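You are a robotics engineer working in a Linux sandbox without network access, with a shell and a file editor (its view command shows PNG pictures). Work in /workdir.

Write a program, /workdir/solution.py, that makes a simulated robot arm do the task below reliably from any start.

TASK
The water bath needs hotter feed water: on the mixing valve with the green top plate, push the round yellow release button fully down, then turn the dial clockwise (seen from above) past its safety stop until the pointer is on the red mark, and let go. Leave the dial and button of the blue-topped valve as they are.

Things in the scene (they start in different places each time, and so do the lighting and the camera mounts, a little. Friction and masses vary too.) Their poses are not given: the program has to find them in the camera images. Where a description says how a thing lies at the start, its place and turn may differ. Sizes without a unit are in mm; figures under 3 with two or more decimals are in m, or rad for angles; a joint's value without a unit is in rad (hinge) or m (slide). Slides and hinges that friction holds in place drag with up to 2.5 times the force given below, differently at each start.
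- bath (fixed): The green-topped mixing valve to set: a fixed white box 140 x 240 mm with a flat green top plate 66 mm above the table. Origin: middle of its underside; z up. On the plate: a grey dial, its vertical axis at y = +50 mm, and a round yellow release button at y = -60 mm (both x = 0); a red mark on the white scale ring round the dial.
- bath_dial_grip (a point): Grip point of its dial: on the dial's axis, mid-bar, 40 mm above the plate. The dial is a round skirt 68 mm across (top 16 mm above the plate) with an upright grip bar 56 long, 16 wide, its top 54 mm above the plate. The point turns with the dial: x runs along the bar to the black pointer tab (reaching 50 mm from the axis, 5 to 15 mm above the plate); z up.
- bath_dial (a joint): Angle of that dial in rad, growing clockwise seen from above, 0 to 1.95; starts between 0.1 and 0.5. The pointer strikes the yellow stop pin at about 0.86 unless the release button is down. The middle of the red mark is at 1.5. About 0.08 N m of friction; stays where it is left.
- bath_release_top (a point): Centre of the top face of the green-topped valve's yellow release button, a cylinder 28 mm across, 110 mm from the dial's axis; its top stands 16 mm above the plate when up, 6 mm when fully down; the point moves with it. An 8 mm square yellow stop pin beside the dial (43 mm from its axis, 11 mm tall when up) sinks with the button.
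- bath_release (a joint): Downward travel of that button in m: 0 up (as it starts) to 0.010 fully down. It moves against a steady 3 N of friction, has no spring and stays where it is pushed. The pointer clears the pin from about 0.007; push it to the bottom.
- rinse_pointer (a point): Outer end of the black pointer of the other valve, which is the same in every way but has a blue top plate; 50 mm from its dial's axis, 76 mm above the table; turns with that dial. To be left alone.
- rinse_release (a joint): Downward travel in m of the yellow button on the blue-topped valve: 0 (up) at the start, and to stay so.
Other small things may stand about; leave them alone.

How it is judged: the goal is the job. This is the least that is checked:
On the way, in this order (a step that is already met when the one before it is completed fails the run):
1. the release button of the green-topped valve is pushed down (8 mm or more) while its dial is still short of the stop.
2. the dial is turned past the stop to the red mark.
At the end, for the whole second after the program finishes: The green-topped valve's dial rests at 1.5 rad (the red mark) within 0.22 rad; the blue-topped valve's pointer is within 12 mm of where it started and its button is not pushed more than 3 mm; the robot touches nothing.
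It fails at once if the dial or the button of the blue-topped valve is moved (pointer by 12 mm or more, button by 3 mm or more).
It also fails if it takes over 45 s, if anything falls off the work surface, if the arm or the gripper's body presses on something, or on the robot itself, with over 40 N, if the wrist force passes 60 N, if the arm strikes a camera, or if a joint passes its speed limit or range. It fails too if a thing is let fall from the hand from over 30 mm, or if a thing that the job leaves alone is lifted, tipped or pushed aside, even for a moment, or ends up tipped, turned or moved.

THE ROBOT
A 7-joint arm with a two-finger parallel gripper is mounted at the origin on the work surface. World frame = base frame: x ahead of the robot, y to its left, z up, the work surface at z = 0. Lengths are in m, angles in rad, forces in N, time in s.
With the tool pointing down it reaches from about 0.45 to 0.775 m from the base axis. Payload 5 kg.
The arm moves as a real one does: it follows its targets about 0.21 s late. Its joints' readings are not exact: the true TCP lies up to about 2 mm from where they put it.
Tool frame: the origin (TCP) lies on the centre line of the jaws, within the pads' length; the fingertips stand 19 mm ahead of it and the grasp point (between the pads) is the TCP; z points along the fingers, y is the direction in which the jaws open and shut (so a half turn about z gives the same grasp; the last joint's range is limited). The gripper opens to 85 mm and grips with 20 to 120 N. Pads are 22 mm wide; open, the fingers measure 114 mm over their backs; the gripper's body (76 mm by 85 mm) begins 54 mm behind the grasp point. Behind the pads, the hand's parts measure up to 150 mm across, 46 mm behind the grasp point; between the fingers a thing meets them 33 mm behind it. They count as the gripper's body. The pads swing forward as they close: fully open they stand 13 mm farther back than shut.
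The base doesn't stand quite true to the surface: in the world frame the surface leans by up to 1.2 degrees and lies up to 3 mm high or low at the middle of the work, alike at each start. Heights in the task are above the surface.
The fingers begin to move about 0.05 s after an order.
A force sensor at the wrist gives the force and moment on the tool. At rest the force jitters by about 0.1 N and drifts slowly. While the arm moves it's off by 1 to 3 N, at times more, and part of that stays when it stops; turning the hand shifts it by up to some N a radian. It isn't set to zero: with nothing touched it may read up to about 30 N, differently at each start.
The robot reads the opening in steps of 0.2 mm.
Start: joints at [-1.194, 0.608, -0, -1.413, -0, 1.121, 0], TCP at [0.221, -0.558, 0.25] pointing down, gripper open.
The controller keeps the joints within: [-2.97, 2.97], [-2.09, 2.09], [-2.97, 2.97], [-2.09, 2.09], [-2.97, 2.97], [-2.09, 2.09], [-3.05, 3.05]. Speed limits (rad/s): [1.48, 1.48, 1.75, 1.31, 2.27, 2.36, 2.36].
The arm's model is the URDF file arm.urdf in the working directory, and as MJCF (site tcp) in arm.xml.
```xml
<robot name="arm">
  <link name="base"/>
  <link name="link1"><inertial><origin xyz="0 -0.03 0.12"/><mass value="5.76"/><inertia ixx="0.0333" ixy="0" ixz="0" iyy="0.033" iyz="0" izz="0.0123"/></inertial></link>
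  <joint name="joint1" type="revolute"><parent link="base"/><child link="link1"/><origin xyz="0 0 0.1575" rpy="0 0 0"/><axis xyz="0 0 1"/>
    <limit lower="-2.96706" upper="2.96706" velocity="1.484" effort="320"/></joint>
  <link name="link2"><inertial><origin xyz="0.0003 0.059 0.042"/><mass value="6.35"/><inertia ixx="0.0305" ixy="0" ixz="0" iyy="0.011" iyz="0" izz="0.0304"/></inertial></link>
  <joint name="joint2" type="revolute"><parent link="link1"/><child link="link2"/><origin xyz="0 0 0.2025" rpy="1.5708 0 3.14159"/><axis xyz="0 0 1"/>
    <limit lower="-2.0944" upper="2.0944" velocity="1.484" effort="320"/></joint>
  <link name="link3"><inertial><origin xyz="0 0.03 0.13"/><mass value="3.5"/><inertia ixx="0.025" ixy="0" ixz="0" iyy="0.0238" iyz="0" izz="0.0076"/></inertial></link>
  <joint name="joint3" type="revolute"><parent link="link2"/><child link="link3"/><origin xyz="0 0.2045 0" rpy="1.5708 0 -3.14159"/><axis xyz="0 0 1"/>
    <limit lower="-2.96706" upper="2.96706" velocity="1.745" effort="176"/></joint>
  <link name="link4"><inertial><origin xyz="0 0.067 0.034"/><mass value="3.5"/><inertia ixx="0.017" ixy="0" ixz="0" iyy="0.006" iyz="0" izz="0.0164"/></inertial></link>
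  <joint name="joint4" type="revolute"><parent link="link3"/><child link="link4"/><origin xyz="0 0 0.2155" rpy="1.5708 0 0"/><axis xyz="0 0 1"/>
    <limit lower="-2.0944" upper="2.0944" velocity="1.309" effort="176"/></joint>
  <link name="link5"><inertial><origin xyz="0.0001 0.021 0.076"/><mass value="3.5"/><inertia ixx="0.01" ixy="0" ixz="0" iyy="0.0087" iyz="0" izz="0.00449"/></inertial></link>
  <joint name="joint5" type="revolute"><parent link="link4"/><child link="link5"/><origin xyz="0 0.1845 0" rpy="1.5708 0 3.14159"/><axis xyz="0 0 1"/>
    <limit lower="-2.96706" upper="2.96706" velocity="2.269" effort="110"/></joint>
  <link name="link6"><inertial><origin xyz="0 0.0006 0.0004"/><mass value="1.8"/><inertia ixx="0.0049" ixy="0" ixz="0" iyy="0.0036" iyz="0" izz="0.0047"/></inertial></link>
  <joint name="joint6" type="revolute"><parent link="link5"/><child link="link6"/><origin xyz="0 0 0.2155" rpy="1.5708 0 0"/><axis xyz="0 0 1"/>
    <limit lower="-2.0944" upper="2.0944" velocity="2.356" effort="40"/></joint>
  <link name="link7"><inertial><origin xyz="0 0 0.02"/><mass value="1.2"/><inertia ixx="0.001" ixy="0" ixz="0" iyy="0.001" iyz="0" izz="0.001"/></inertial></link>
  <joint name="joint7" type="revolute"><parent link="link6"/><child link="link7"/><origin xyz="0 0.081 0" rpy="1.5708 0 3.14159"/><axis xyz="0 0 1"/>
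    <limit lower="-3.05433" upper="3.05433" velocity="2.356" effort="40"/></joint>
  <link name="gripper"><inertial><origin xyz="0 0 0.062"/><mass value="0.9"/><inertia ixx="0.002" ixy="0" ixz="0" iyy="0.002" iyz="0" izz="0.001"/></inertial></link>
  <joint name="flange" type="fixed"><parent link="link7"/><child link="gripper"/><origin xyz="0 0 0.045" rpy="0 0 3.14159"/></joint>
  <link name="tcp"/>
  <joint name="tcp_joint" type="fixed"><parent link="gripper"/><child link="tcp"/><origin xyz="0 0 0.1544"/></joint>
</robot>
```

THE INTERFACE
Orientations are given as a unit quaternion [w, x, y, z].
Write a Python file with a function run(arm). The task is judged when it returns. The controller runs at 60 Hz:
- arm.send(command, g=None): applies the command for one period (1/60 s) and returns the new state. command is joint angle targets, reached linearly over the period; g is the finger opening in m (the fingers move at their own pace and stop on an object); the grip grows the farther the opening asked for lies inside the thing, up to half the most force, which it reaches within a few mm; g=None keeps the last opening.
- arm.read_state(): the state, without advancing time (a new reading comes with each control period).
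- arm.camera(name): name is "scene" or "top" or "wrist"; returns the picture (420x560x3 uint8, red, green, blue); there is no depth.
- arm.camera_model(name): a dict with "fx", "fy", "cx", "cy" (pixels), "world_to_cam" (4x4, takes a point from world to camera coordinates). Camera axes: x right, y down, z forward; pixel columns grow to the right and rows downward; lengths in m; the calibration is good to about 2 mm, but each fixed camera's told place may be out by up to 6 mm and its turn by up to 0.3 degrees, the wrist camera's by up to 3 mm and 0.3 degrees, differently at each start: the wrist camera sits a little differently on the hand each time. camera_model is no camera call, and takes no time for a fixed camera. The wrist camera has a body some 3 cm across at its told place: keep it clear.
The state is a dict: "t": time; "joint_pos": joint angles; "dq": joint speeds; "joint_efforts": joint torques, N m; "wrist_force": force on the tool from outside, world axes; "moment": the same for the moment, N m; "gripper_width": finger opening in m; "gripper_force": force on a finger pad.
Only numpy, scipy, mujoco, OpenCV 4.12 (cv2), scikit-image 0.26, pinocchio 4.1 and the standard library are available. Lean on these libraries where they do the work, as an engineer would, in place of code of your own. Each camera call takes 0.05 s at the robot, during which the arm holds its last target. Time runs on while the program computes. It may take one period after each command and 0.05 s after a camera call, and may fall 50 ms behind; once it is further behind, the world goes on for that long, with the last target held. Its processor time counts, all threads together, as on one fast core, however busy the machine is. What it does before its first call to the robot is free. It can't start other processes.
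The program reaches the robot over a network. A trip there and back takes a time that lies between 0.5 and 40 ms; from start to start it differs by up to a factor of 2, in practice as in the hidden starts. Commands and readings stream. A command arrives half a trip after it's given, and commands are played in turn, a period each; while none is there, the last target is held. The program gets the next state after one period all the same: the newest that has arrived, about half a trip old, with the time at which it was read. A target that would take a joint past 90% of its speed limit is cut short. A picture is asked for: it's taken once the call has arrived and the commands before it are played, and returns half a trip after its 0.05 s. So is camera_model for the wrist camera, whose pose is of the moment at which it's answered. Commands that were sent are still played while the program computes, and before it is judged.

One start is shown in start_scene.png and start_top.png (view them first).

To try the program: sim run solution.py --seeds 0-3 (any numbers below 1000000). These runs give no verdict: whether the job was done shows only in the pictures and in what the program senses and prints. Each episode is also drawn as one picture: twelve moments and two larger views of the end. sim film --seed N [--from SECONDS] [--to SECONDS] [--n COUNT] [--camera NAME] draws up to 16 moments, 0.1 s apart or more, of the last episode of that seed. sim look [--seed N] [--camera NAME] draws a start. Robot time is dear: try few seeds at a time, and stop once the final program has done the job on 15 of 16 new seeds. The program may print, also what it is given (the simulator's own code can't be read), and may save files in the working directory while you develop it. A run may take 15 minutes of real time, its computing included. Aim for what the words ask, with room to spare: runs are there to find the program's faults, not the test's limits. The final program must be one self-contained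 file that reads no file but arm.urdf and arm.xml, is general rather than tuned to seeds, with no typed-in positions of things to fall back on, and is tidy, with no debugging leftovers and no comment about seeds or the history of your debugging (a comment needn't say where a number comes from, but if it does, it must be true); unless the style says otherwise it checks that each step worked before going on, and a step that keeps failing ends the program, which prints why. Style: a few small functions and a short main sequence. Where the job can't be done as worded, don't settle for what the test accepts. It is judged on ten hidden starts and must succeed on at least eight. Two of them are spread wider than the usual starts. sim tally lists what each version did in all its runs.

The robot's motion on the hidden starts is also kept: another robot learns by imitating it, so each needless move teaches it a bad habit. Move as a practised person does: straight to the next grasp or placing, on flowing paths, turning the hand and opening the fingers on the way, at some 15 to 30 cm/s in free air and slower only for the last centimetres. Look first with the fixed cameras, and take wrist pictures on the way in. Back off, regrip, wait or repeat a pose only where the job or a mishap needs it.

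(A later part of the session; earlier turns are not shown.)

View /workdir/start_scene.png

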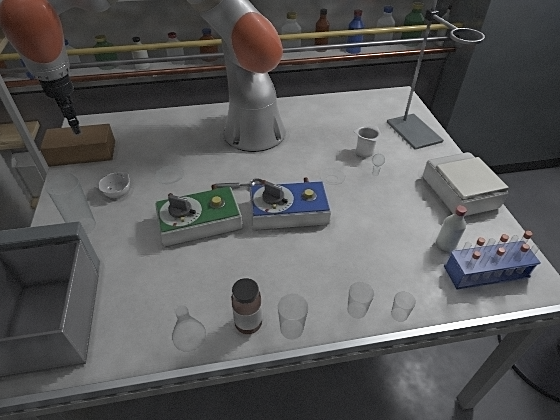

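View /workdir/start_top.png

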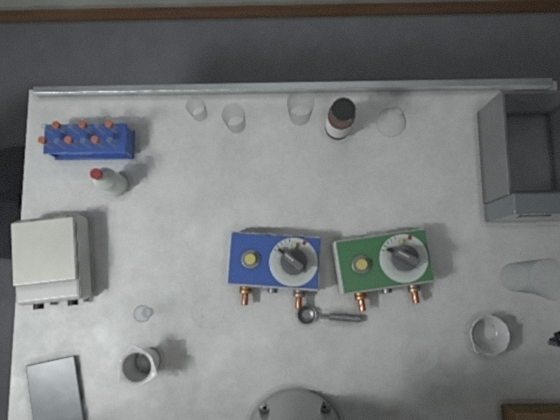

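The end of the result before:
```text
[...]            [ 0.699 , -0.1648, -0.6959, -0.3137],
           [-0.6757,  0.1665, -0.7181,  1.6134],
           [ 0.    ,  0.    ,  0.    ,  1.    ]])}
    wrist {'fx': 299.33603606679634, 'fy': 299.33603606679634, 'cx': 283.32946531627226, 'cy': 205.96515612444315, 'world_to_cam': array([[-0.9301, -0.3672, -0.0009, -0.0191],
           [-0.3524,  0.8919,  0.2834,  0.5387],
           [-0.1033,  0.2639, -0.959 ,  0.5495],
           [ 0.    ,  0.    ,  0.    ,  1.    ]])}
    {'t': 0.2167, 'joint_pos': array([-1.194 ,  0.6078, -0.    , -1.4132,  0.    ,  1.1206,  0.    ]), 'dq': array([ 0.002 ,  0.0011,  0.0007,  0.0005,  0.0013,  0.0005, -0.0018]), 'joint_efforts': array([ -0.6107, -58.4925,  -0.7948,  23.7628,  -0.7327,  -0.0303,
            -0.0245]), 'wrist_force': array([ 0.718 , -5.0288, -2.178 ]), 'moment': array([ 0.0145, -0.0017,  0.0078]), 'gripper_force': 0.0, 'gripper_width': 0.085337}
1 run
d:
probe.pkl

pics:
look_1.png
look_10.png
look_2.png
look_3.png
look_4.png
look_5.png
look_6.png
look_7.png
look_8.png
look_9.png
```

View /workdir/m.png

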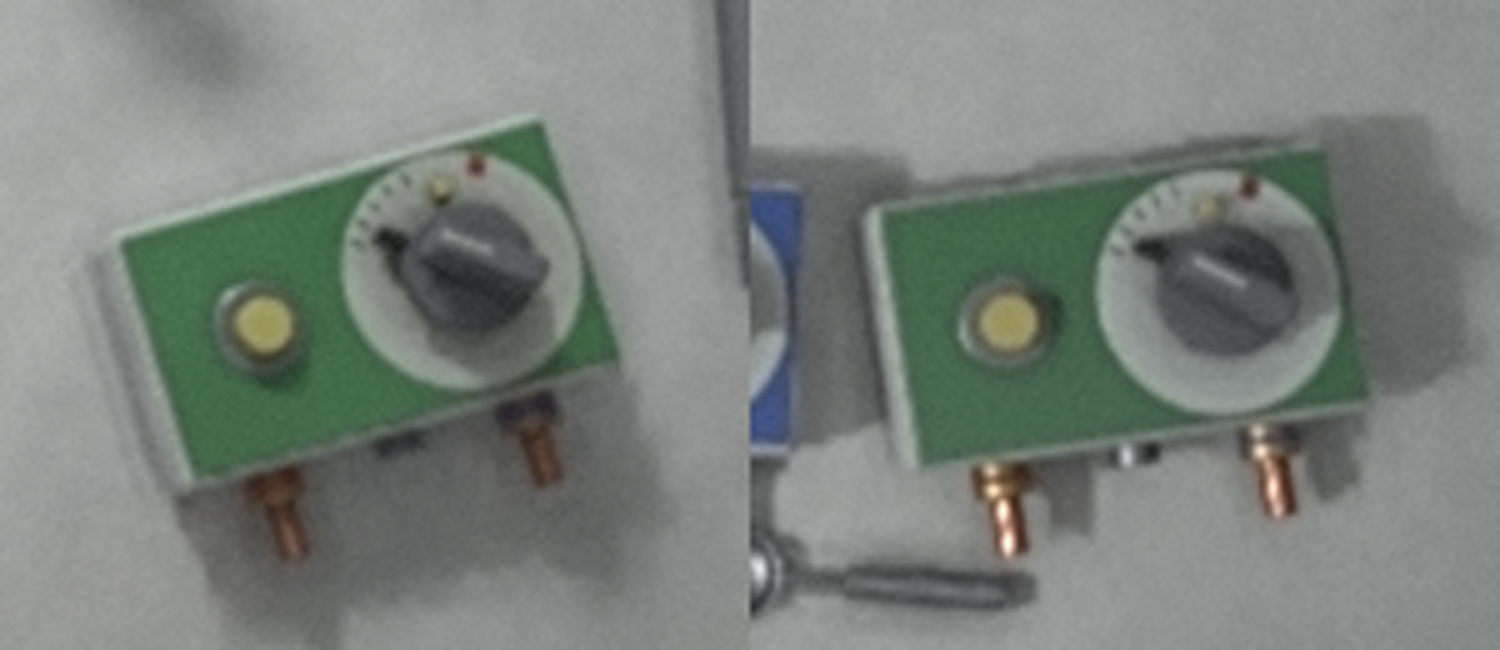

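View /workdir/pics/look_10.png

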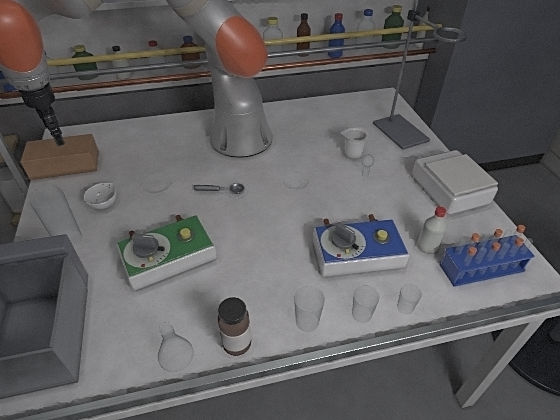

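```bash
cd /workdir; python -c "
import cv2,numpy as np,pickle
D=pickle.load(open('d/probe.pkl','rb'))
def big(n):
    i=D[n][0][...,::-1].astype(float); return cv2.resize(np.clip((i-40)*1.7,0,255).astype('u1'),None,fx=2,fy=2,interpolation=cv2.INTER_CUBIC)
cv2.imwrite('m.png',np.vstack([big('top'),big('scene')]))"
```

View /workdir/m.png

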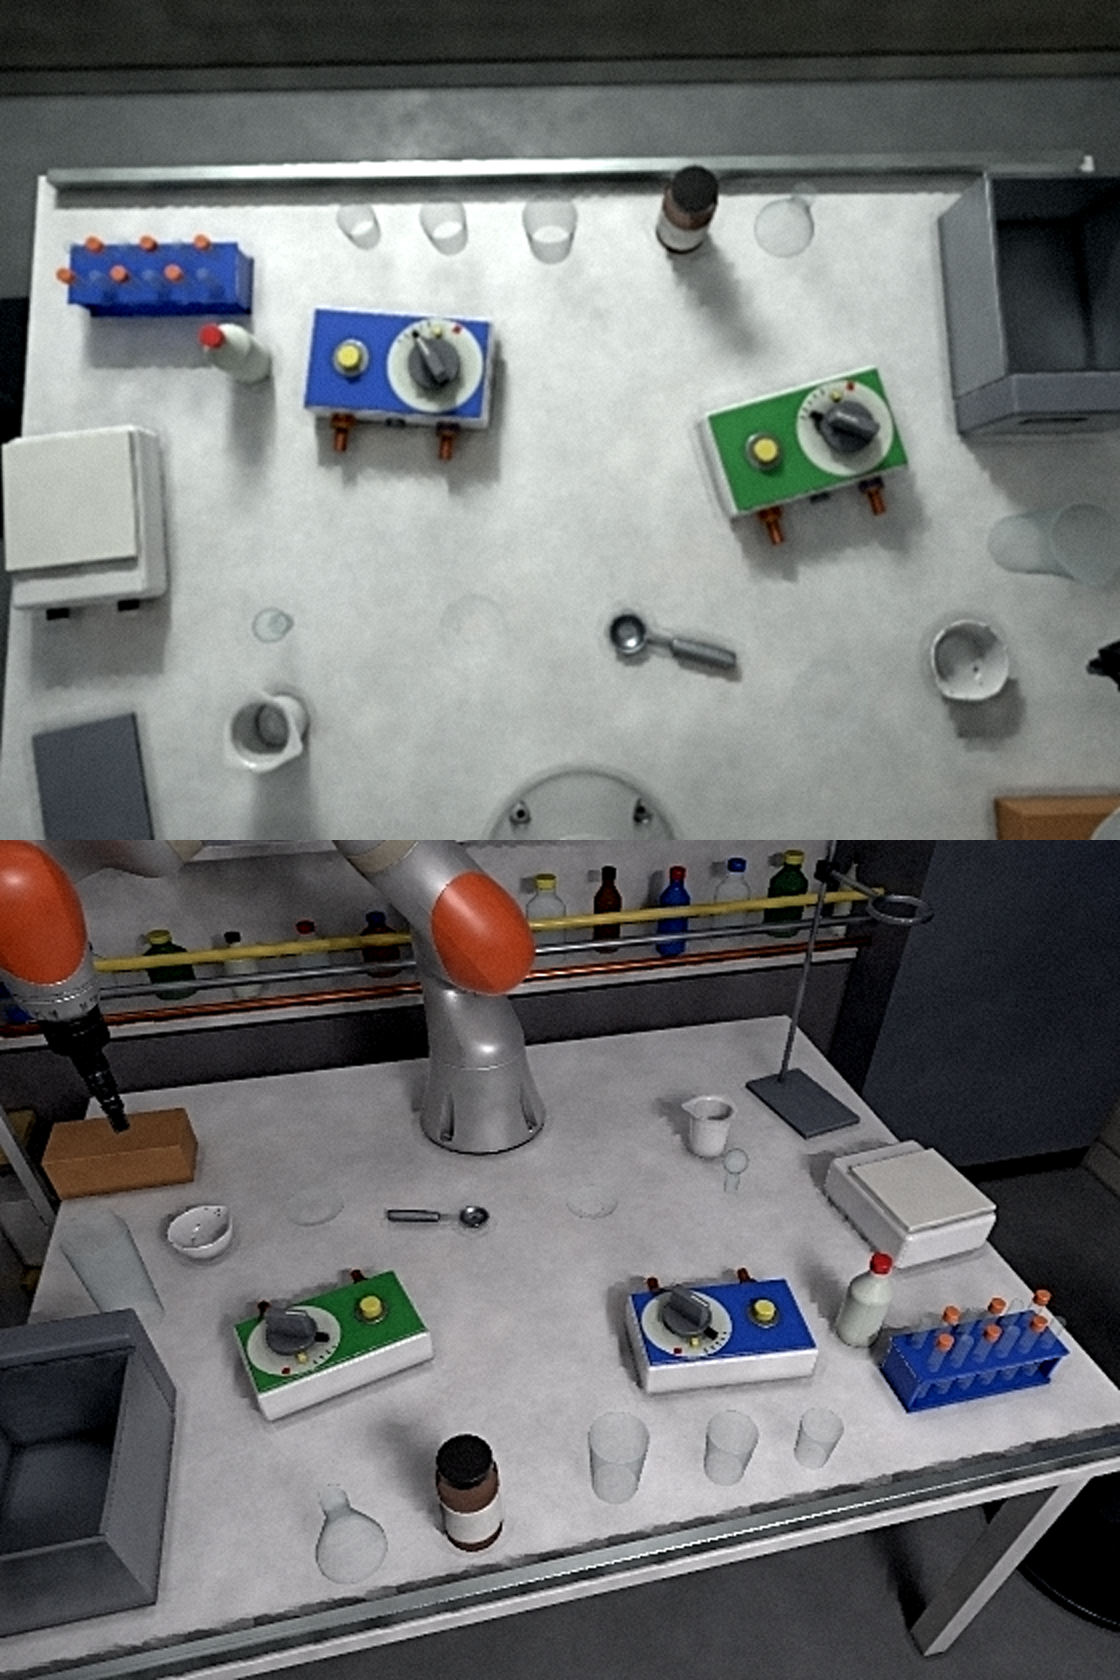

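```bash
cd /workdir; python -c "
import cv2,numpy as np,pickle
np.set_printoptions(precision=3,suppress=True)
D=pickle.load(open('d/probe.pkl','rb'))
def P(n):
    m=D[n][1];return np.array([[m['fx'],0,m['cx']],[0,m['fy'],m['cy']],[0,0,1]])@m['world_to_cam'][:3]
for k,a,b in [('cyl',(1092,543),(92,1235)),('white',(211,337),(881,1262)),('brown',(694,187),(465,1458)),('btn',(765,451),(371,1306)),('bin',(985,375),(130,1312)),('red',(851,386),(286,1371)),('bbtn',(349,357),(764,1309))]:
    X=cv2.triangulatePoints(P('top'),P('scene'),np.array(a,float)/2,(np.array(b,float)-[0,840])/2);print(k,(X[:3]/X[3]).ravel())
for n in ('top','scene'):print(np.linalg.inv(D[n][1]['world_to_cam'])[:3,3])
"
```

```text
cyl [ 0.392 -0.591  0.161]
white [0.665 0.45  0.137]
brown [ 0.845 -0.151  0.146]
btn [ 0.521 -0.239  0.066]
bin [ 0.59  -0.491  0.188]
red [ 0.605 -0.358  0.059]
bbtn [0.654 0.296 0.068]
[0.358 0.025 1.241]
[ 1.345 -0.171  0.941]
```

```bash
cd /workdir; cat > v.py <<'E'
import cv2,numpy as np,pickle,glob
D=pickle.load(open('d/probe.pkl','rb'))
img,m=D['top']
K=np.array([[m['fx'],0,m['cx']],[0,m['fy'],m['cy']],[0,0,1]]);P=K@m['world_to_cam'][:3]
f=img.astype(float);g=(f[...,1]-np.maximum(f[...,0],f[...,2]))/(f[...,1]+10)
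cv2.imwrite('m.png',cv2.resize(np.clip(g*400+60,0,255).astype('u1'),None,fx=2,fy=2))
print(np.round(g[222,345:460],2)); print(img[225,378:386],img[191:196,425])
import mujoco
M=mujoco.MjModel.from_xml_path('arm.xml');d=mujoco.MjData(M);d.qpos[:]=D['s']['joint_pos'];mujoco.mj_kinematics(M,d)
T=np.eye(4);T[:3,:3]=d.site_xmat[0].reshape(3,3);T[:3,3]=d.site_xpos[0]
np.set_printoptions(precision=4,suppress=True);print(T);print(np.linalg.inv(D['wrist'][1]['world_to_cam']@T))
E
python v.py
```

```text
[ 0.01  0.01  0.01  0.01  0.01  0.01  0.01  0.01  0.01  0.01  0.03  0.04
  0.07  0.13  0.21  0.26  0.28  0.28  0.3   0.31  0.31  0.3   0.29  0.29
  0.29  0.28  0.25  0.19  0.12  0.1   0.08  0.05  0.02  0.   -0.01 -0.01
 -0.02 -0.02 -0.02 -0.02 -0.01  0.    0.02  0.07  0.14  0.22  0.23  0.26
  0.27  0.3   0.3   0.29  0.28  0.26  0.21  0.14  0.09  0.07  0.05  0.04
  0.04  0.05  0.04  0.04  0.04  0.04  0.04  0.04  0.04  0.04  0.02  0.01
  0.   -0.01 -0.01 -0.03 -0.03 -0.01 -0.01 -0.03 -0.01 -0.03 -0.03 -0.02
 -0.02  0.    0.    0.02  0.03  0.04  0.03  0.03  0.03  0.04  0.03  0.03
  0.03  0.04  0.05  0.1   0.15  0.22  0.26  0.27  0.25  0.19  0.11  0.06
  0.03  0.03  0.02  0.01  0.01  0.01  0.01]
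[[152 151 108]
 [152 150  98]
 [153 150  92]
 [155 152  90]
 [156 152  89]
 [155 151  88]
 [153 149  88]
 [155 152  94]] [[ 95  88  73]
 [ 89  73  61]
 [ 78  57  49]
 [ 91  73  66]
 [125 114 107]]
[[ 0.3679 -0.9299 -0.      0.2208]
 [-0.9299 -0.3679  0.     -0.5579]
 [-0.     -0.     -1.      0.2503]
 [ 0.      0.      0.      1.    ]]
[[-0.0008 -0.959  -0.2834  0.0723]
 [ 1.     -0.0005 -0.0011  0.02  ]
 [ 0.0009 -0.2834  0.959  -0.124 ]
 [ 0.      0.      0.      1.    ]]
```

```bash
cd /workdir; cat > core.py <<'E'
import cv2
import mujoco
import numpy as np
from scipy.interpolate import BPoly
from scipy.spatial.transform import Rotation
DT=1/60
PLATE_Z=0.066
def unit(a): return np.array([np.cos(a),np.sin(a)])
def wrap(a): return (a+np.pi)%(2*np.pi)-np.pi
class Robot:
    def __init__(self, arm):
        self.model = mujoco.MjModel.from_xml_path("arm.xml")
        self.data = mujoco.MjData(self.model)
        self.arm = arm
        self.state = arm.read_state()
        self.q = np.array(self.state["joint_pos"])
        tool = self.tool(self.q)
        self.pose = np.r_[tool[:3, 3], np.arctan2(tool[1, 0], tool[0, 0])]
        self.speed = 0.0
    def tool(self, q):
        self.data.qpos[:] = q
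        mujoco.mj_kinematics(self.model, self.data)
        frame = np.eye(4)
        frame[:3, :3] = self.data.site_xmat[0].reshape(3, 3)
        frame[:3, 3] = self.data.site_xpos[0]
        return frame
    def step(self, pose, opening=None):
        goal = Rotation.from_euler("xz", [np.pi, pose[3]]).as_matrix()
        jac = np.zeros((6, 7)); free=[0,1,3,4,5,6]
        for _ in range(2):
            tool = self.tool(self.q)
            mujoco.mj_comPos(self.model, self.data)
            mujoco.mj_jacSite(self.model, self.data, jac[:3], jac[3:], 0)
            error = np.r_[pose[:3] - tool[:3, 3], Rotation.from_matrix(goal @ tool[:3, :3].T).as_rotvec()]
            J=jac[:,free]
            self.q[free] += np.linalg.solve(J.T @ J + 1e-5*np.eye(6), J.T@error)
        self.pose = np.array(pose)
        self.state = self.arm.send(self.q.copy(), opening)
    def glide(self, points, heading, opening=None, top=0.28, end=0.0, acc=0.7):
        curve = BPoly(np.array([self.pose[:3], *points])[:, None], [0, 1])(np.linspace(0, 1, 100))
        along = np.r_[0, np.cumsum(np.linalg.norm(np.diff(curve, axis=0), axis=1))]
        start, done = self.pose[3], 0.0
        while done < along[-1]:
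            self.speed = min(top, self.speed + acc * DT, np.sqrt(end**2 + 2 * acc * (along[-1] - done)))
            done = min(done + self.speed * DT, along[-1])
            share = done / along[-1]
            place = [np.interp(done, along, axis) for axis in curve.T]
            self.step(np.r_[place, start + (heading - start) * share**2 * (3 - 2 * share)], opening)
        self.speed=end
def proj(m): return np.array([[m['fx'],0,m['cx']],[0,m['fy'],m['cy']],[0,0,1]])@m['world_to_cam'][:3]
def on_plane(P,px,z):
    H=np.c_[P[:,:2],P[:,2]*z+P[:,3]]
    return cv2.perspectiveTransform(np.asarray(px,float).reshape(-1,1,2),np.linalg.inv(H))[:,0]
def green(img):
    f=cv2.GaussianBlur(img,(0,0),0.8).astype(np.float32)
    return (f[...,1]-np.maximum(f[...,0],f[...,2]))/(f[...,1]+10)
def coarse(img,P):
    mask=(green(img)>0.14).astype('u1')
    n,lab,st,_=cv2.connectedComponentsWithStats(mask)
    k=1+np.argmax(st[1:,4]); pts=on_plane(P,np.argwhere(lab==k)[:,::-1],PLATE_Z)
    (c,(w,h),a)=cv2.minAreaRect(pts.astype('f4')); a=np.radians(a)+(np.pi/2 if h>w else 0)
    c=np.array(c)
    if (pts.mean(0)-c)@unit(a)>0:a+=np.pi
    return c,a,(w,h)
E
cat > log.py <<'E'
import pickle,time
class Spy:
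    def __init__(s,a): s.a=a;s.L=[];s.pics=[];s.models=[]
    def read_state(s): return s.a.read_state()
    def send(s,q,g=None):
        r=s.a.send(q,g);s.L.append((np.array(q),g,r));return r
    def camera(s,n):
        b=s.a.read_state();i=s.a.camera(n);s.pics.append((n,i,b,s.a.read_state(),len(s.L)));return i
    def camera_model(s,n):
        m=s.a.camera_model(n);s.models.append((n,m,s.a.read_state()));return m
    def save(s):
        name='d/r%d.pkl'%(time.time()*10%1e7);pickle.dump(dict(L=s.L,pics=s.pics,models=s.models),open(name,'wb'));print(name)
E
cat > e1.py <<'E'
def run(arm):
    arm=Spy(arm)
    try: go(arm)
    finally: arm.save()
def go(arm):
    r=Robot(arm)
    arm.camera_model('wrist')
    c,a,wh=coarse(arm.camera('top'),proj(arm.camera_model('top')));print(c,a,wh)
    arm.camera('scene');arm.camera_model('scene')
    b=c-.06*unit(a);d=c+.05*unit(a)
    h=wrap(a+np.pi-0.85)
    u=b-r.pose[:2];u/=np.linalg.norm(u)
    v=np.r_[b-.12*u,.22]
    r.glide([np.r_[(r.pose[:2]+v[:2])/2,.25],v],h,end=.15)
    arm.camera('wrist')
    r.glide([np.r_[b-.03*u,.21],np.r_[b,.19],np.r_[b,.14]],h,0.0)
    for _ in range(40):r.step(r.pose)
    arm.camera('wrist');arm.camera_model('wrist')
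    r.glide([np.r_[b,.115]],h,0.0,end=.01)
    for _ in range(20):r.step(r.pose-[0,0,.01*DT,0])
    f0=r.state['wrist_force'][2]
    while r.state['wrist_force'][2]-f0<13 and r.pose[2]>.07:r.step(r.pose-[0,0,.008*DT,0])
    r.speed=0
    r.glide([np.r_[b,.19],np.r_[d,.19],np.r_[d,.16]],h,0.05)
    for _ in range(40):r.step(r.pose)
    arm.camera('wrist');arm.camera_model('wrist')
    r.glide([np.r_[d,.22]],h)
    for _ in range(40):r.step(r.pose)
    arm.camera('wrist');arm.camera_model('wrist')
E
cat core.py log.py e1.py > t.py; sim run t.py --seeds 1-2
```

```text
seed 1: stopped at 7.23 s: the force at the wrist passed 60 N (7.23 s)
  peaks (forces smoothed over 0.04 s; joint_speed as a share of its limit): {'wrist_N': 65.65, 'joint_speed': 0.85}
  printed:
    [ 0.52437657 -0.24978772] 4.973383760639499 (0.12869518995285034, 0.14152677357196808)
    d/r2148888.pkl
seed 2: ran (13.67 s)
  peaks (forces smoothed over 0.04 s; joint_speed as a share of its limit): {'wrist_N': 35.47, 'joint_speed': 0.49}
  printed:
    [0.53800446 0.3189652 ] 4.686378152333995 (0.13554947078227997, 0.1273425668478012)
    d/r2148937.pkl
seed 1 drawn, picture: /workdir/pics/film_3_1.png
seed 2 drawn, picture: /workdir/pics/film_3_2.png
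2 run
```

```bash
cd /workdir; cat > show.py <<'E'
import sys,pickle,numpy as np,cv2,mujoco
np.set_printoptions(precision=4,suppress=True,linewidth=170)
M=mujoco.MjModel.from_xml_path('arm.xml');d=mujoco.MjData(M)
def fk(q):
    d.qpos[:]=q;mujoco.mj_kinematics(M,d);T=np.eye(4);T[:3,:3]=d.site_xmat[0].reshape(3,3);T[:3,3]=d.site_xpos[0];return T
def p4(q):
    T=fk(q);return np.r_[T[:3,3]*1000,np.degrees(np.arctan2(T[1,0],T[0,0]))]
if __name__=='__main__':
    D=pickle.load(open(sys.argv[1],'rb'));a,b,n=float(sys.argv[2]),float(sys.argv[3]),int(sys.argv[4])
    np.set_printoptions(precision=1)
    for q,g,s in D['L'][::n]:
        if a<=s['t']<=b:print('%.2f'%s['t'],p4(q),p4(s['joint_pos']),s['wrist_force'],'%.2f w%.1f f%.0f'%(s['moment'][2],s['gripper_width']*1e3,s['gripper_force']))
    print([(p[0],p[2]['t'],p[3]['t']) for p in D['pics']])
    W=[p[1][...,::-1] for p in D['pics'] if p[0]=='wrist']
    if len(W)%2:W.append(W[0]*0)
    cv2.imwrite('m.png',np.vstack([np.hstack(W[i:i+2]) for i in range(0,len(W),2)]))
E
python show.py d/r2148888.pkl 5 8 3; python show.py d/r2148937.pkl 0 11 5
```

View /workdir/m.png

```text
5.03 [ 508.9 -191.8  102.9   56.3] [ 508.9 -191.8  104.6   56.3] [ 0.2 -1.  -2.1] -0.02 w0.0 f0
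5.08 [ 508.9 -191.8  102.5   56.3] [ 508.9 -191.8  104.2   56.3] [-0.  -0.8 -2. ] -0.01 w0.0 f0
5.12 [ 508.9 -191.8  102.1   56.3] [ 508.9 -191.8  103.8   56.3] [ 0.3 -0.8 -1.8] -0.01 w0.0 f0
5.17 [ 508.9 -191.8  101.7   56.3] [ 508.9 -191.8  103.4   56.3] [ 0.1 -0.8 -1.8] -0.02 w0.0 f0
5.22 [ 508.9 -191.8  101.3   56.3] [ 508.9 -191.8  103.    56.3] [ 0.3 -0.4 -1.9] -0.01 w0.0 f0
5.28 [ 508.9 -191.8  100.9   56.3] [ 508.9 -191.8  102.6   56.3] [ 0.3 -0.6 -2. ] -0.00 w0.0 f0
5.33 [ 508.9 -191.8  100.5   56.3] [ 508.9 -191.8  102.2   56.3] [-0.  -0.6 -1.9] 0.00 w0.0 f0
5.38 [ 508.9 -191.8  100.1   56.3] [ 508.9 -191.8  101.8   56.3] [ 0.1 -0.7 -2.2] -0.00 w0.0 f0
5.42 [ 508.9 -191.8   99.7   56.3] [ 508.9 -191.8  101.4   56.3] [ 0.1 -0.8 -2.1] -0.02 w0.0 f0
5.47 [ 508.9 -191.8   99.3   56.3] [ 508.9 -191.8  101.    56.3] [ 0.  -0.8 -2. ] -0.01 w0.0 f0
5.53 [ 508.9 -191.8   98.9   56.3] [ 508.9 -191.8  100.6   56.3] [ 0.2 -0.8 -1.8] -0.02 w0.0 f0
5.58 [ 508.9 -191.8   98.5   56.3] [ 508.9 -191.8  100.2   56.3] [ 0.3 -0.8 -1.9] -0.01 w0.0 f0
5.62 [ 508.9 -191.8   98.1   56.3] [ 508.9 -191.8   99.8   56.3] [-0.2 -0.7 -2. ] -0.02 w0.0 f0
5.67 [ 508.9 -191.8   97.7   56.3] [ 508.9 -191.8   99.4   56.3] [ 0.  -0.7 -2.1] -0.01 w0.0 f0
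5.72 [ 508.9 -191.8   97.3   56.3] [ 508.9 -191.8   99.    56.3] [-0.1 -0.8 -2.1] -0.01 w0.0 f0
5.78 [ 508.9 -191.8   96.9   56.3] [ 508.9 -191.8   98.6   56.3] [-0.1 -0.7 -2. ] -0.02 w0.0 f0
5.83 [ 508.9 -191.8   96.5   56.3] [ 508.9 -191.8   98.2   56.3] [-0.  -1.  -2.1] -0.02 w0.0 f0
5.88 [ 508.9 -191.8   96.1   56.3] [ 508.9 -191.8   97.8   56.3] [-0.1 -1.  -2.1] -0.01 w0.0 f0
5.92 [ 508.9 -191.8   95.7   56.3] [ 508.9 -191.8   97.4   56.3] [-0.3 -0.6 -2.3] -0.00 w0.0 f0
5.97 [ 508.9 -191.8   95.3   56.3] [ 508.9 -191.8   97.    56.3] [-0.5 -0.8 -2.1] -0.01 w0.0 f0
6.03 [ 508.9 -191.8   94.9   56.3] [ 508.9 -191.8   96.6   56.3] [-0.2 -0.9 -2.2] -0.02 w0.0 f0
6.08 [ 508.9 -191.8   94.5   56.3] [ 508.9 -191.8   96.2   56.3] [ 0.1 -1.  -1.9] -0.01 w0.0 f0
6.12 [ 508.9 -191.8   94.1   56.3] [ 508.9 -191.8   95.8   56.3] [ 0.  -0.7 -2.2] -0.01 w0.0 f0
6.17 [ 508.9 -191.8   93.7   56.3] [ 508.9 -191.8   95.4   56.3] [-0.2 -0.8 -2.1] -0.01 w0.0 f0
6.22 [ 508.9 -191.8   93.3   56.3] [ 508.9 -191.8   95.    56.3] [-0.2 -0.5 -2.1] -0.01 w0.0 f0
6.28 [ 508.9 -191.8   92.9   56.3] [ 508.9 -191.8   94.6   56.3] [-0.3 -0.7 -2.1] -0.01 w0.0 f0
6.33 [ 508.9 -191.8   92.5   56.3] [ 508.9 -191.8   94.2   56.3] [-0.4 -0.6 -2.4] -0.00 w0.0 f0
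6.38 [ 508.9 -191.8   92.1   56.3] [ 508.9 -191.8   93.8   56.3] [-0.5 -0.6 -2.3] -0.01 w0.0 f0
6.42 [ 508.9 -191.8   91.7   56.3] [ 508.9 -191.8   93.4   56.3] [-0.  -0.5 -2.1] -0.00 w0.0 f0
6.47 [ 508.9 -191.8   91.3   56.3] [ 508.9 -191.8   93.    56.3] [ 0.1 -0.8 -2.3] -0.01 w0.0 f0
6.53 [ 508.9 -191.8   90.9   56.3] [ 508.9 -191.8   92.6   56.3] [ 0.2 -0.9 -2.2] -0.01 w0.0 f0
6.58 [ 508.9 -191.8   90.5   56.3] [ 508.9 -191.8   92.2   56.3] [ 0.  -0.5 -2.1] -0.02 w0.0 f0
6.62 [ 508.9 -191.8   90.1   56.3] [ 508.9 -191.8   91.8   56.3] [ 0.4 -0.6 -2.1] -0.02 w0.0 f0
6.67 [ 508.9 -191.8   89.7   56.3] [ 508.9 -191.8   91.4   56.3] [ 0.2 -0.8 -2.2] -0.01 w0.0 f0
6.72 [ 508.9 -191.8   89.3   56.3] [ 508.9 -191.8   91.    56.3] [ 0.1 -0.9 -2. ] -0.01 w0.0 f0
6.78 [ 508.9 -191.8   88.9   56.3] [ 508.9 -191.8   90.6   56.3] [ 0.1 -0.7 -2.2] -0.02 w0.0 f0
6.83 [ 508.9 -191.8   88.5   56.3] [ 508.9 -191.8   90.2   56.3] [ 0.2 -0.6 -2.2] -0.00 w0.0 f0
6.88 [ 508.9 -191.8   88.1   56.3] [ 508.9 -191.8   89.8   56.3] [ 0.4 -0.6 -2.2] -0.00 w0.0 f0
6.92 [ 508.9 -191.8   87.7   56.3] [ 508.9 -191.8   89.4   56.3] [ 0.2 -0.5 -2.2] -0.01 w0.0 f0
6.97 [ 508.9 -191.8   87.3   56.3] [ 508.9 -191.8   89.    56.3] [ 0.2 -0.5 -2. ] -0.02 w0.0 f0
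7.03 [ 508.9 -191.8   86.9   56.3] [ 508.9 -191.8   88.6   56.3] [ 0.4 -0.7 -2. ] -0.02 w0.0 f0
7.08 [ 508.9 -191.8   86.5   56.3] [ 508.9 -191.8   88.2   56.3] [-0.5 -0.8  6.8] -0.03 w-0.0 f5
7.12 [ 508.9 -191.8   86.9   56.3] [ 509.  -191.9   88.1   56.3] [-4.7  0.9 21.6] -0.03 w-0.0 f12
7.17 [ 508.9 -191.8   89.2   56.3] [ 509.  -191.9   88.    56.3] [-10.1   4.   32.7] -0.00 w1.2 f17
[('top', 0.0083, 0.0833), ('scene', 0.0833, 0.15), ('wrist', 1.6333, 1.7), ('wrist', 3.15, 3.225)]
0.15 [ 220.8 -557.7  250.3  -68.4] [ 220.8 -557.9  250.3  -68.4] [-0.2 -1.8 -7.4] 0.02 w85.3 f0
0.23 [ 222.1 -554.   250.3  -68.4] [ 220.8 -557.9  250.3  -68.4] [-0.2 -2.  -7.5] 0.04 w85.3 f0
0.32 [ 224.9 -545.7  250.3  -68.3] [ 221.  -557.   250.3  -68.4] [-0.5 -2.4 -7.7] 0.04 w85.3 f0
0.40 [ 229.3 -532.9  250.3  -68.1] [ 222.1 -553.8  250.3  -68.4] [-0.8 -2.9 -7.6] 0.03 w85.3 f0
0.48 [ 235.2 -515.4  250.2  -67.6] [ 224.4 -547.2  250.3  -68.3] [-0.4 -2.8 -7.5] 0.03 w85.3 f0
0.57 [ 242.6 -493.8  250.1  -66.5] [ 228.2 -536.6  250.3  -68.1] [-0.4 -2.4 -7.4] 0.02 w85.3 f0
0.65 [ 250.1 -471.7  249.9  -65.1] [ 233.5 -521.9  250.3  -67.6] [-1.4 -2.1 -7.3] 0.00 w85.3 f0
0.73 [ 257.6 -449.7  249.7  -63.3] [ 240.  -503.8  250.3  -66.8] [-0.3 -3.1 -7.5] 0.03 w85.3 f0
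0.82 [ 265.1 -427.6  249.5  -61.1] [ 247.1 -483.7  250.3  -65.6] [ 0.  -2.3 -6. ] 0.02 w85.3 f0
0.90 [ 272.6 -405.5  249.2  -58.7] [ 254.5 -462.5  250.1  -64. ] [ 0.4 -3.1 -7.1] 0.03 w85.3 f0
0.98 [ 280.2 -383.4  248.8  -55.9] [ 262.1 -440.9  249.9  -62.1] [-0.6 -1.7 -6.1] 0.03 w85.3 f0
1.07 [ 287.7 -361.3  248.5  -52.9] [ 269.6 -419.   249.7  -59.8] [-0.3 -2.6 -6.7] 0.03 w85.3 f0
1.15 [ 295.2 -339.2  248.1  -49.6] [ 277.2 -396.9  249.3  -57.3] [-0.3 -2.5 -6.2] 0.02 w85.3 f0
1.23 [ 302.7 -317.1  247.6  -46.1] [ 284.7 -374.9  249.   -54.4] [-0.9 -2.6 -7.1] 0.03 w85.3 f0
1.32 [ 310.2 -295.   247.1  -42.4] [ 292.2 -352.8  248.6  -51.3] [-0.5 -3.3 -8. ] 0.04 w85.3 f0
1.40 [ 317.7 -273.   246.5  -38.5] [ 299.8 -330.7  248.1  -48. ] [ 0.8 -2.9 -8.9] 0.02 w85.3 f0
1.48 [ 325.2 -250.9  246.   -34.5] [ 307.3 -308.6  247.6  -44.4] [ 0.8 -1.8 -9. ] 0.02 w85.3 f0
1.57 [ 332.8 -228.8  245.3  -30.4] [ 314.8 -286.5  247.   -40.7] [-0.8 -0.9 -7.4] 0.01 w85.3 f0
1.65 [ 340.3 -206.7  244.6  -26.2] [ 322.3 -264.4  246.4  -36.8] [-0.4 -1.3 -7.6] 0.01 w85.3 f0
1.73 [ 347.8 -184.6  243.9  -21.9] [ 329.9 -242.3  245.8  -32.8] [-0.2 -1.8 -7.8] 0.01 w85.3 f0
1.82 [ 355.3 -162.6  243.2  -17.6] [ 337.3 -220.3  245.1  -28.6] [ 0.5 -0.6 -8.5] 0.02 w85.3 f0
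1.90 [ 362.8 -140.5  242.4  -13.2] [ 344.9 -198.3  244.4  -24.4] [-0.7 -1.8 -5.7] 0.02 w85.3 f0
1.98 [ 370.3 -118.4  241.5   -8.9] [ 352.3 -176.2  243.6  -20.1] [-1.1 -0.7 -8. ] 0.01 w85.3 f0
2.07 [377.8 -96.3 240.6  -4.6] [ 359.8 -154.2  242.8  -15.8] [ 0.7 -1.8 -8.4] 0.00 w85.3 f0
2.15 [385.3 -74.3 239.7  -0.3] [ 367.3 -132.3  242.   -11.5] [-0.5 -1.3 -7.7] 0.00 w85.3 f0
2.23 [392.9 -52.2 238.7   3.9] [ 374.8 -110.3  241.1   -7.2] [-0.8 -0.2 -7.9] 0.00 w85.3 f0
2.32 [400.4 -30.1 237.7   7.9] [382.3 -88.3 240.3  -2.9] [ 0.2 -0.9 -7.9] -0.01 w85.3 f0
2.40 [407.9  -8.1 236.7  11.9] [389.8 -66.3 239.3   1.3] [-1.6 -0.5 -7.3] 0.00 w85.3 f0
2.48 [415.4  14.  235.6  15.7] [397.2 -44.3 238.3   5.4] [-0.6 -1.2 -7.3] -0.01 w85.3 f0
2.57 [422.9  36.1 234.4  19.3] [404.8 -22.3 237.3   9.4] [-0.6 -1.1 -6.6] 0.01 w85.3 f0
2.65 [430.4  58.1 233.2  22.7] [412.2  -0.3 236.3  13.2] [-0.5 -0.5 -8.1] -0.00 w85.3 f0
2.73 [437.9  80.2 232.   25.8] [419.7  21.7 235.2  16.9] [ 0.5 -0.  -9. ] -0.00 w85.3 f0
2.82 [445.4 102.2 230.7  28.7] [427.2  43.7 234.1  20.4] [-2.1 -1.4 -8.7] -0.01 w85.3 f0
2.90 [452.9 124.3 229.4  31.3] [434.7  65.8 232.9  23.7] [-1.5  0.4 -7.9] 0.00 w85.3 f0
2.98 [460.4 146.3 228.1  33.7] [442.2  87.8 231.7  26.7] [-0.4 -0.9 -7.3] -0.01 w85.3 f0
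3.07 [467.9 168.4 226.7  35.6] [449.7 109.9 230.5  29.5] [-1.3 -0.6 -7.4] -0.01 w85.3 f0
3.15 [475.4 190.4 225.2  37.3] [457.2 132.  229.1  31.9] [-0.1 -1.3 -6.6] -0.01 w85.3 f0
3.23 [482.9 212.5 223.7  38.5] [464.7 154.1 227.8  34.1] [-0.3 -2.7 -7.8] -0.01 w85.3 f0
3.32 [490.4 234.4 222.2  39.4] [472.2 176.2 226.4  35.9] [ 0.  -1.7 -7.5] 0.00 w85.3 f0
3.40 [496.7 253.1 220.9  39.7] [479.7 198.2 225.   37.4] [-0.6 -0.5 -7. ] -0.02 w85.3 f0
3.48 [500.9 265.3 220.   39.8] [486.9 219.6 223.5  38.4] [-1.   0.1 -7.3] -0.02 w85.3 f0
3.63 [505.8 279.8 218.1  39.8] [496.4 249.5 221.3  39.4] [-0.7 -0.2 -7.5] -0.02 w84.0 f0
3.72 [512.3 298.8 215.   39.8] [500.  260.9 220.2  39.6] [-1.3 -2.1 -7. ] -0.02 w73.1 f0
3.80 [519.6 320.3 209.9  39.8] [504.6 274.1 218.7  39.7] [-1.1 -1.1 -6.1] -0.01 w61.5 f0
3.88 [526.7 341.2 202.4  39.8] [510.4 290.6 216.   39.7] [-1.4 -0.7 -6.2] -0.03 w49.1 f0
3.97 [533.1 360.  190.3  39.8] [517.  309.4 211.8  39.8] [-0.2 -0.4 -6.9] -0.00 w36.1 f0
4.05 [537.4 372.5 173.7  39.8] [523.8 328.8 205.   39.8] [ 1.1 -1.1 -7.2] -0.03 w22.9 f0
4.13 [539.  377.4 158.2  39.8] [529.8 346.8 194.7  39.8] [-0.9 -0.  -6.6] -0.03 w9.7 f0
4.22 [539.5 378.7 147.   39.8] [534.1 360.5 181.4  39.8] [-0.2  1.  -7.3] -0.01 w0.2 f0
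4.30 [539.6 378.9 140.9  39.8] [536.7 369.3 167.9  39.8] [ 0.2  0.7 -8.1] -0.01 w0.0 f0
4.38 [539.6 378.9 140.   39.8] [538.1 374.1 156.3  39.8] [-1.1 -0.1 -8.7] -0.01 w0.0 f0
4.47 [539.6 378.9 140.   39.8] [538.8 376.6 148.5  39.8] [-1.   0.3 -8.4] -0.01 w0.0 f0
4.55 [539.6 378.9 140.   39.8] [539.2 377.8 144.2  39.8] [-0.8 -0.4 -7.8] -0.02 w0.0 f0
4.63 [539.6 378.9 140.   39.8] [539.4 378.4 142.   39.8] [-0.7 -0.7 -7.3] -0.02 w0.0 f0
4.72 [539.6 378.9 140.   39.8] [539.5 378.7 141.   39.8] [-0.4 -1.  -7.2] -0.01 w0.0 f0
4.80 [539.6 378.9 140.   39.8] [539.5 378.8 140.5  39.8] [-0.5 -0.7 -7.5] -0.00 w0.0 f0
4.88 [539.6 378.9 140.   39.8] [539.5 378.9 140.2  39.8] [-0.4 -0.9 -7.3] 0.00 w0.0 f0
4.97 [539.6 378.9 140.   39.8] [539.6 378.9 140.1  39.8] [-0.5 -0.8 -7.4] -0.02 w0.0 f0
5.13 [539.6 378.9 138.8  39.8] [539.6 378.9 140.   39.8] [-0.5 -0.8 -7.4] -0.02 w0.0 f0
5.22 [539.6 378.9 133.   39.8] [539.6 378.9 139.8  39.8] [-0.7 -0.9 -7.1] -0.01 w0.0 f0
5.30 [539.6 378.9 123.   39.8] [539.6 379.  138.1  39.8] [-0.9 -0.5 -6.8] -0.01 w0.0 f0
5.38 [539.6 378.9 116.2  39.8] [539.7 379.  133.6  39.8] [-1.1 -0.3 -7.2] -0.02 w0.0 f0
5.47 [539.6 378.9 114.7  39.8] [539.6 379.  127.1  39.8] [-1.  -1.  -7.8] -0.02 w0.0 f0
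5.55 [539.6 378.9 113.8  39.8] [539.6 378.9 121.5  39.8] [-1.2 -0.7 -7.8] -0.01 w0.0 f0
5.63 [539.6 378.9 113.   39.8] [539.5 378.9 117.9  39.8] [-0.9 -0.7 -7.7] -0.01 w0.0 f0
5.72 [539.6 378.9 112.2  39.8] [539.5 378.9 115.7  39.8] [-0.5 -1.  -7.3] -0.03 w0.0 f0
5.80 [539.6 378.9 111.4  39.8] [539.6 378.9 114.1  39.8] [-0.7 -0.8 -7.2] -0.02 w0.0 f0
5.88 [539.6 378.9 110.7  39.8] [539.5 378.9 113.   39.8] [-0.7 -1.2 -7.2] -0.02 w0.0 f0
5.97 [539.6 378.9 110.1  39.8] [539.6 378.9 112.1  39.8] [-1.1 -0.5 -7.2] -0.01 w0.0 f0
6.05 [539.6 378.9 109.4  39.8] [539.6 379.  111.3  39.8] [-1.2 -0.5 -7.1] -0.02 w0.0 f0
6.13 [539.6 378.9 108.7  39.8] [539.6 378.9 110.5  39.8] [-0.8 -0.6 -7.3] -0.01 w0.0 f0
6.22 [539.6 378.9 108.1  39.8] [539.6 378.9 109.8  39.8] [-0.6 -0.8 -7.3] -0.02 w0.0 f0
6.30 [539.6 378.9 107.4  39.8] [539.6 378.9 109.1  39.8] [-0.3 -1.  -7.5] -0.01 w0.0 f0
6.38 [539.6 378.9 106.7  39.8] [539.6 378.9 108.5  39.8] [-0.7 -0.9 -7.6] -0.02 w0.0 f0
6.47 [539.6 378.9 106.1  39.8] [539.6 378.9 107.8  39.8] [-0.8 -0.6 -7.3] -0.01 w0.0 f0
6.55 [539.6 378.9 105.4  39.8] [539.6 378.9 107.1  39.8] [-0.7 -0.9 -7.5] -0.01 w0.0 f0
6.63 [539.6 378.9 104.7  39.8] [539.6 378.9 106.5  39.8] [-1.2 -0.9 -7.5] -0.01 w0.0 f0
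6.72 [539.6 378.9 104.1  39.8] [539.6 378.9 105.8  39.8] [-0.5 -0.7 -7.8] -0.02 w0.0 f0
6.80 [539.6 378.9 103.4  39.8] [539.6 379.  105.1  39.8] [-0.3 -0.7 -7.6] 0.00 w0.0 f0
6.88 [539.6 378.9 102.7  39.8] [539.6 378.9 104.5  39.8] [-0.4 -0.7 -7.1] -0.02 w0.0 f0
6.97 [539.6 378.9 102.1  39.8] [539.6 378.9 103.8  39.8] [-0.7 -0.7 -7.4] -0.01 w0.0 f0
7.05 [539.6 378.9 101.4  39.8] [539.6 378.9 103.1  39.8] [-0.8 -0.7 -7.2] -0.02 w0.0 f0
7.13 [539.6 378.9 100.7  39.8] [539.6 378.9 102.5  39.8] [-0.7 -0.8 -7.2] -0.02 w0.0 f0
7.22 [539.6 378.9 100.1  39.8] [539.6 378.9 101.8  39.8] [-1.  -0.6 -7.2] -0.01 w0.0 f0
7.30 [539.6 378.9  99.4  39.8] [539.6 379.  101.1  39.8] [-1.  -0.8 -7.1] -0.02 w0.0 f0
7.38 [539.6 378.9  98.7  39.8] [539.6 378.9 100.5  39.8] [-1.  -0.5 -7.3] -0.02 w0.0 f0
7.47 [539.6 378.9  98.1  39.8] [539.6 378.9  99.8  39.8] [-0.9 -0.6 -7.3] -0.01 w0.0 f0
7.55 [539.6 378.9  97.4  39.8] [539.6 379.   99.1  39.8] [-1.  -0.7 -7.3] -0.02 w0.0 f0
7.63 [539.6 378.9  96.7  39.8] [539.6 378.9  98.5  39.8] [-0.9 -0.8 -7.4] -0.02 w0.0 f0
7.72 [539.6 378.9  96.1  39.8] [539.6 378.9  97.8  39.8] [-0.8 -0.8 -7.8] -0.01 w0.0 f0
7.80 [539.6 378.9  95.4  39.8] [539.6 379.   97.1  39.8] [-1.  -0.6 -7.5] -0.03 w0.0 f0
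7.88 [539.6 378.9  94.7  39.8] [539.6 378.9  96.5  39.8] [-1.  -1.  -7.5] -0.02 w0.0 f0
7.97 [539.6 378.9  94.1  39.8] [539.6 378.9  95.8  39.8] [-0.9 -1.  -7.3] -0.01 w0.0 f0
8.05 [539.6 378.9  93.4  39.8] [539.6 379.   95.1  39.8] [-0.7 -0.6 -7.2] -0.01 w0.0 f0
8.13 [539.6 378.9  92.7  39.8] [539.6 378.9  94.5  39.8] [-0.8 -0.7 -7. ] -0.03 w0.0 f0
8.22 [539.6 378.9  92.1  39.8] [539.6 379.   93.8  39.8] [-0.9 -0.8 -7.4] -0.01 w0.0 f0
8.30 [539.6 378.9  91.4  39.8] [539.6 378.9  93.1  39.8] [-0.9 -0.5 -7.3] -0.01 w0.0 f0
8.38 [539.6 378.9  90.7  39.8] [539.6 379.   92.5  39.8] [-0.8 -0.7 -7.3] -0.01 w0.0 f0
8.47 [539.6 378.9  90.1  39.8] [539.6 379.   91.8  39.8] [-0.3 -1.  -7.4] -0.03 w0.0 f0
8.55 [539.6 378.9  89.4  39.8] [539.6 378.9  91.1  39.8] [-0.6 -0.8 -7.6] -0.02 w0.0 f0
8.63 [539.6 378.9  88.7  39.8] [539.6 378.9  90.5  39.8] [-0.7 -1.1 -7.5] -0.02 w0.0 f0
8.72 [539.6 378.9  88.1  39.8] [539.6 378.9  89.8  39.8] [-0.7 -0.9 -7.7] -0.03 w0.0 f0
8.80 [539.6 378.9  87.4  39.8] [539.6 378.9  89.1  39.8] [-0.6 -1.1 -7.3] -0.02 w0.0 f0
8.88 [539.6 378.9  86.7  39.8] [539.6 379.   88.5  39.8] [-0.6 -0.8 -7.4] -0.01 w0.0 f0
8.97 [539.6 378.9  86.1  39.8] [539.6 378.9  87.8  39.8] [-0.6 -0.8 -7.7] -0.02 w0.0 f0
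9.05 [539.6 378.9  85.4  39.8] [539.6 378.9  87.1  39.8] [-0.7 -0.9 -7.4] -0.01 w0.0 f0
9.13 [539.6 378.9  84.7  39.8] [539.6 378.9  86.5  39.8] [-0.7 -1.  -7.6] -0.03 w0.0 f0
9.22 [539.6 378.9  84.1  39.8] [539.6 379.   85.8  39.8] [-0.7 -0.9 -7.8] -0.02 w0.0 f0
9.30 [539.6 378.9  83.4  39.8] [539.6 378.9  85.3  39.8] [-3.7 -3.3  5.3] -0.02 w0.0 f6
9.38 [539.6 378.9  85.2  39.8] [539.6 379.   85.1  39.8] [-8.5 -6.6 21.4] -0.03 w0.0 f14
9.47 [539.6 378.7  92.   39.8] [539.  380.3  85.3  39.9] [-19.4  17.9  16.9] -0.03 w10.5 f12
9.55 [539.5 377.5 103.6  39.8] [539.3 379.5  86.5  39.8] [-0.3 -1.6 -9. ] -0.02 w23.2 f0
9.63 [539.4 373.8 119.7  39.8] [539.5 378.5  91.4  39.8] [-0.7 -1.1 -8.8] -0.01 w35.7 f0
9.72 [539.2 365.2 139.2  39.8] [539.4 377.3 100.6  39.8] [-0.  -0.6 -8.3] -0.01 w48.3 f0
9.80 [538.8 350.5 157.2  39.8] [539.4 373.9 114.   39.8] [-0.7 -0.3 -8.7] -0.04 w49.9 f0
9.88 [538.3 331.1 170.   39.8] [539.5 366.8 130.1  39.8] [-0.9  0.7 -8. ] -0.02 w49.9 f0
9.97 [537.7 308.9 176.5  39.8] [539.5 355.  146.2  39.8] [-0.9 -0.3 -5.3] -0.02 w49.9 f0
10.05 [537.2 289.4 176.4  39.8] [539.3 338.8 159.5  39.8] [-0.6  0.3 -5. ] -0.01 w49.9 f0
10.13 [536.9 275.8 171.3  39.8] [539.1 320.2 168.1  39.8] [-0.7 -1.8 -5.7] -0.01 w49.9 f0
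10.22 [536.7 269.7 164.2  39.8] [538.6 302.2 171.3  39.8] [-0.8 -2.2 -5.8] -0.02 w49.9 f0
10.30 [536.7 269.  160.   39.8] [538.1 287.9 170.   39.8] [-0.1 -2.8 -7.2] -0.01 w49.9 f0
10.38 [536.7 269.  160.   39.8] [537.5 278.7 166.4  39.8] [-1.2 -1.8 -7.5] -0.01 w49.9 f0
10.47 [536.7 269.  160.   39.8] [537.1 273.7 163.4  39.8] [-1.2 -1.4 -8. ] -0.01 w49.9 f0
10.55 [536.7 269.  160.   39.8] [536.9 271.3 161.7  39.8] [-0.7 -1.  -7.7] -0.02 w49.9 f0
10.63 [536.7 269.  160.   39.8] [536.8 270.1 160.8  39.8] [-0.7 -0.9 -8. ] -0.01 w49.9 f0
10.72 [536.7 269.  160.   39.8] [536.7 269.5 160.4  39.8] [-0.4 -0.4 -7.5] -0.01 w49.9 f0
10.80 [536.7 269.  160.   39.8] [536.7 269.2 160.2  39.8] [-0.6 -0.7 -7.3] -0.01 w49.9 f0
10.88 [536.7 269.  160.   39.8] [536.7 269.1 160.1  39.8] [-0.8 -0.9 -7.5] -0.02 w49.9 f0
10.97 [536.7 269.  160.   39.8] [536.7 269.  160.   39.8] [-0.6 -0.7 -7.5] -0.01 w49.9 f0
[('top', 0.0083, 0.075), ('scene', 0.075, 0.1333), ('wrist', 3.4833, 3.55), ('wrist', 5.0, 5.0667), ('wrist', 10.9833, 11.0417), ('wrist', 12.275, 12.3417)]
```

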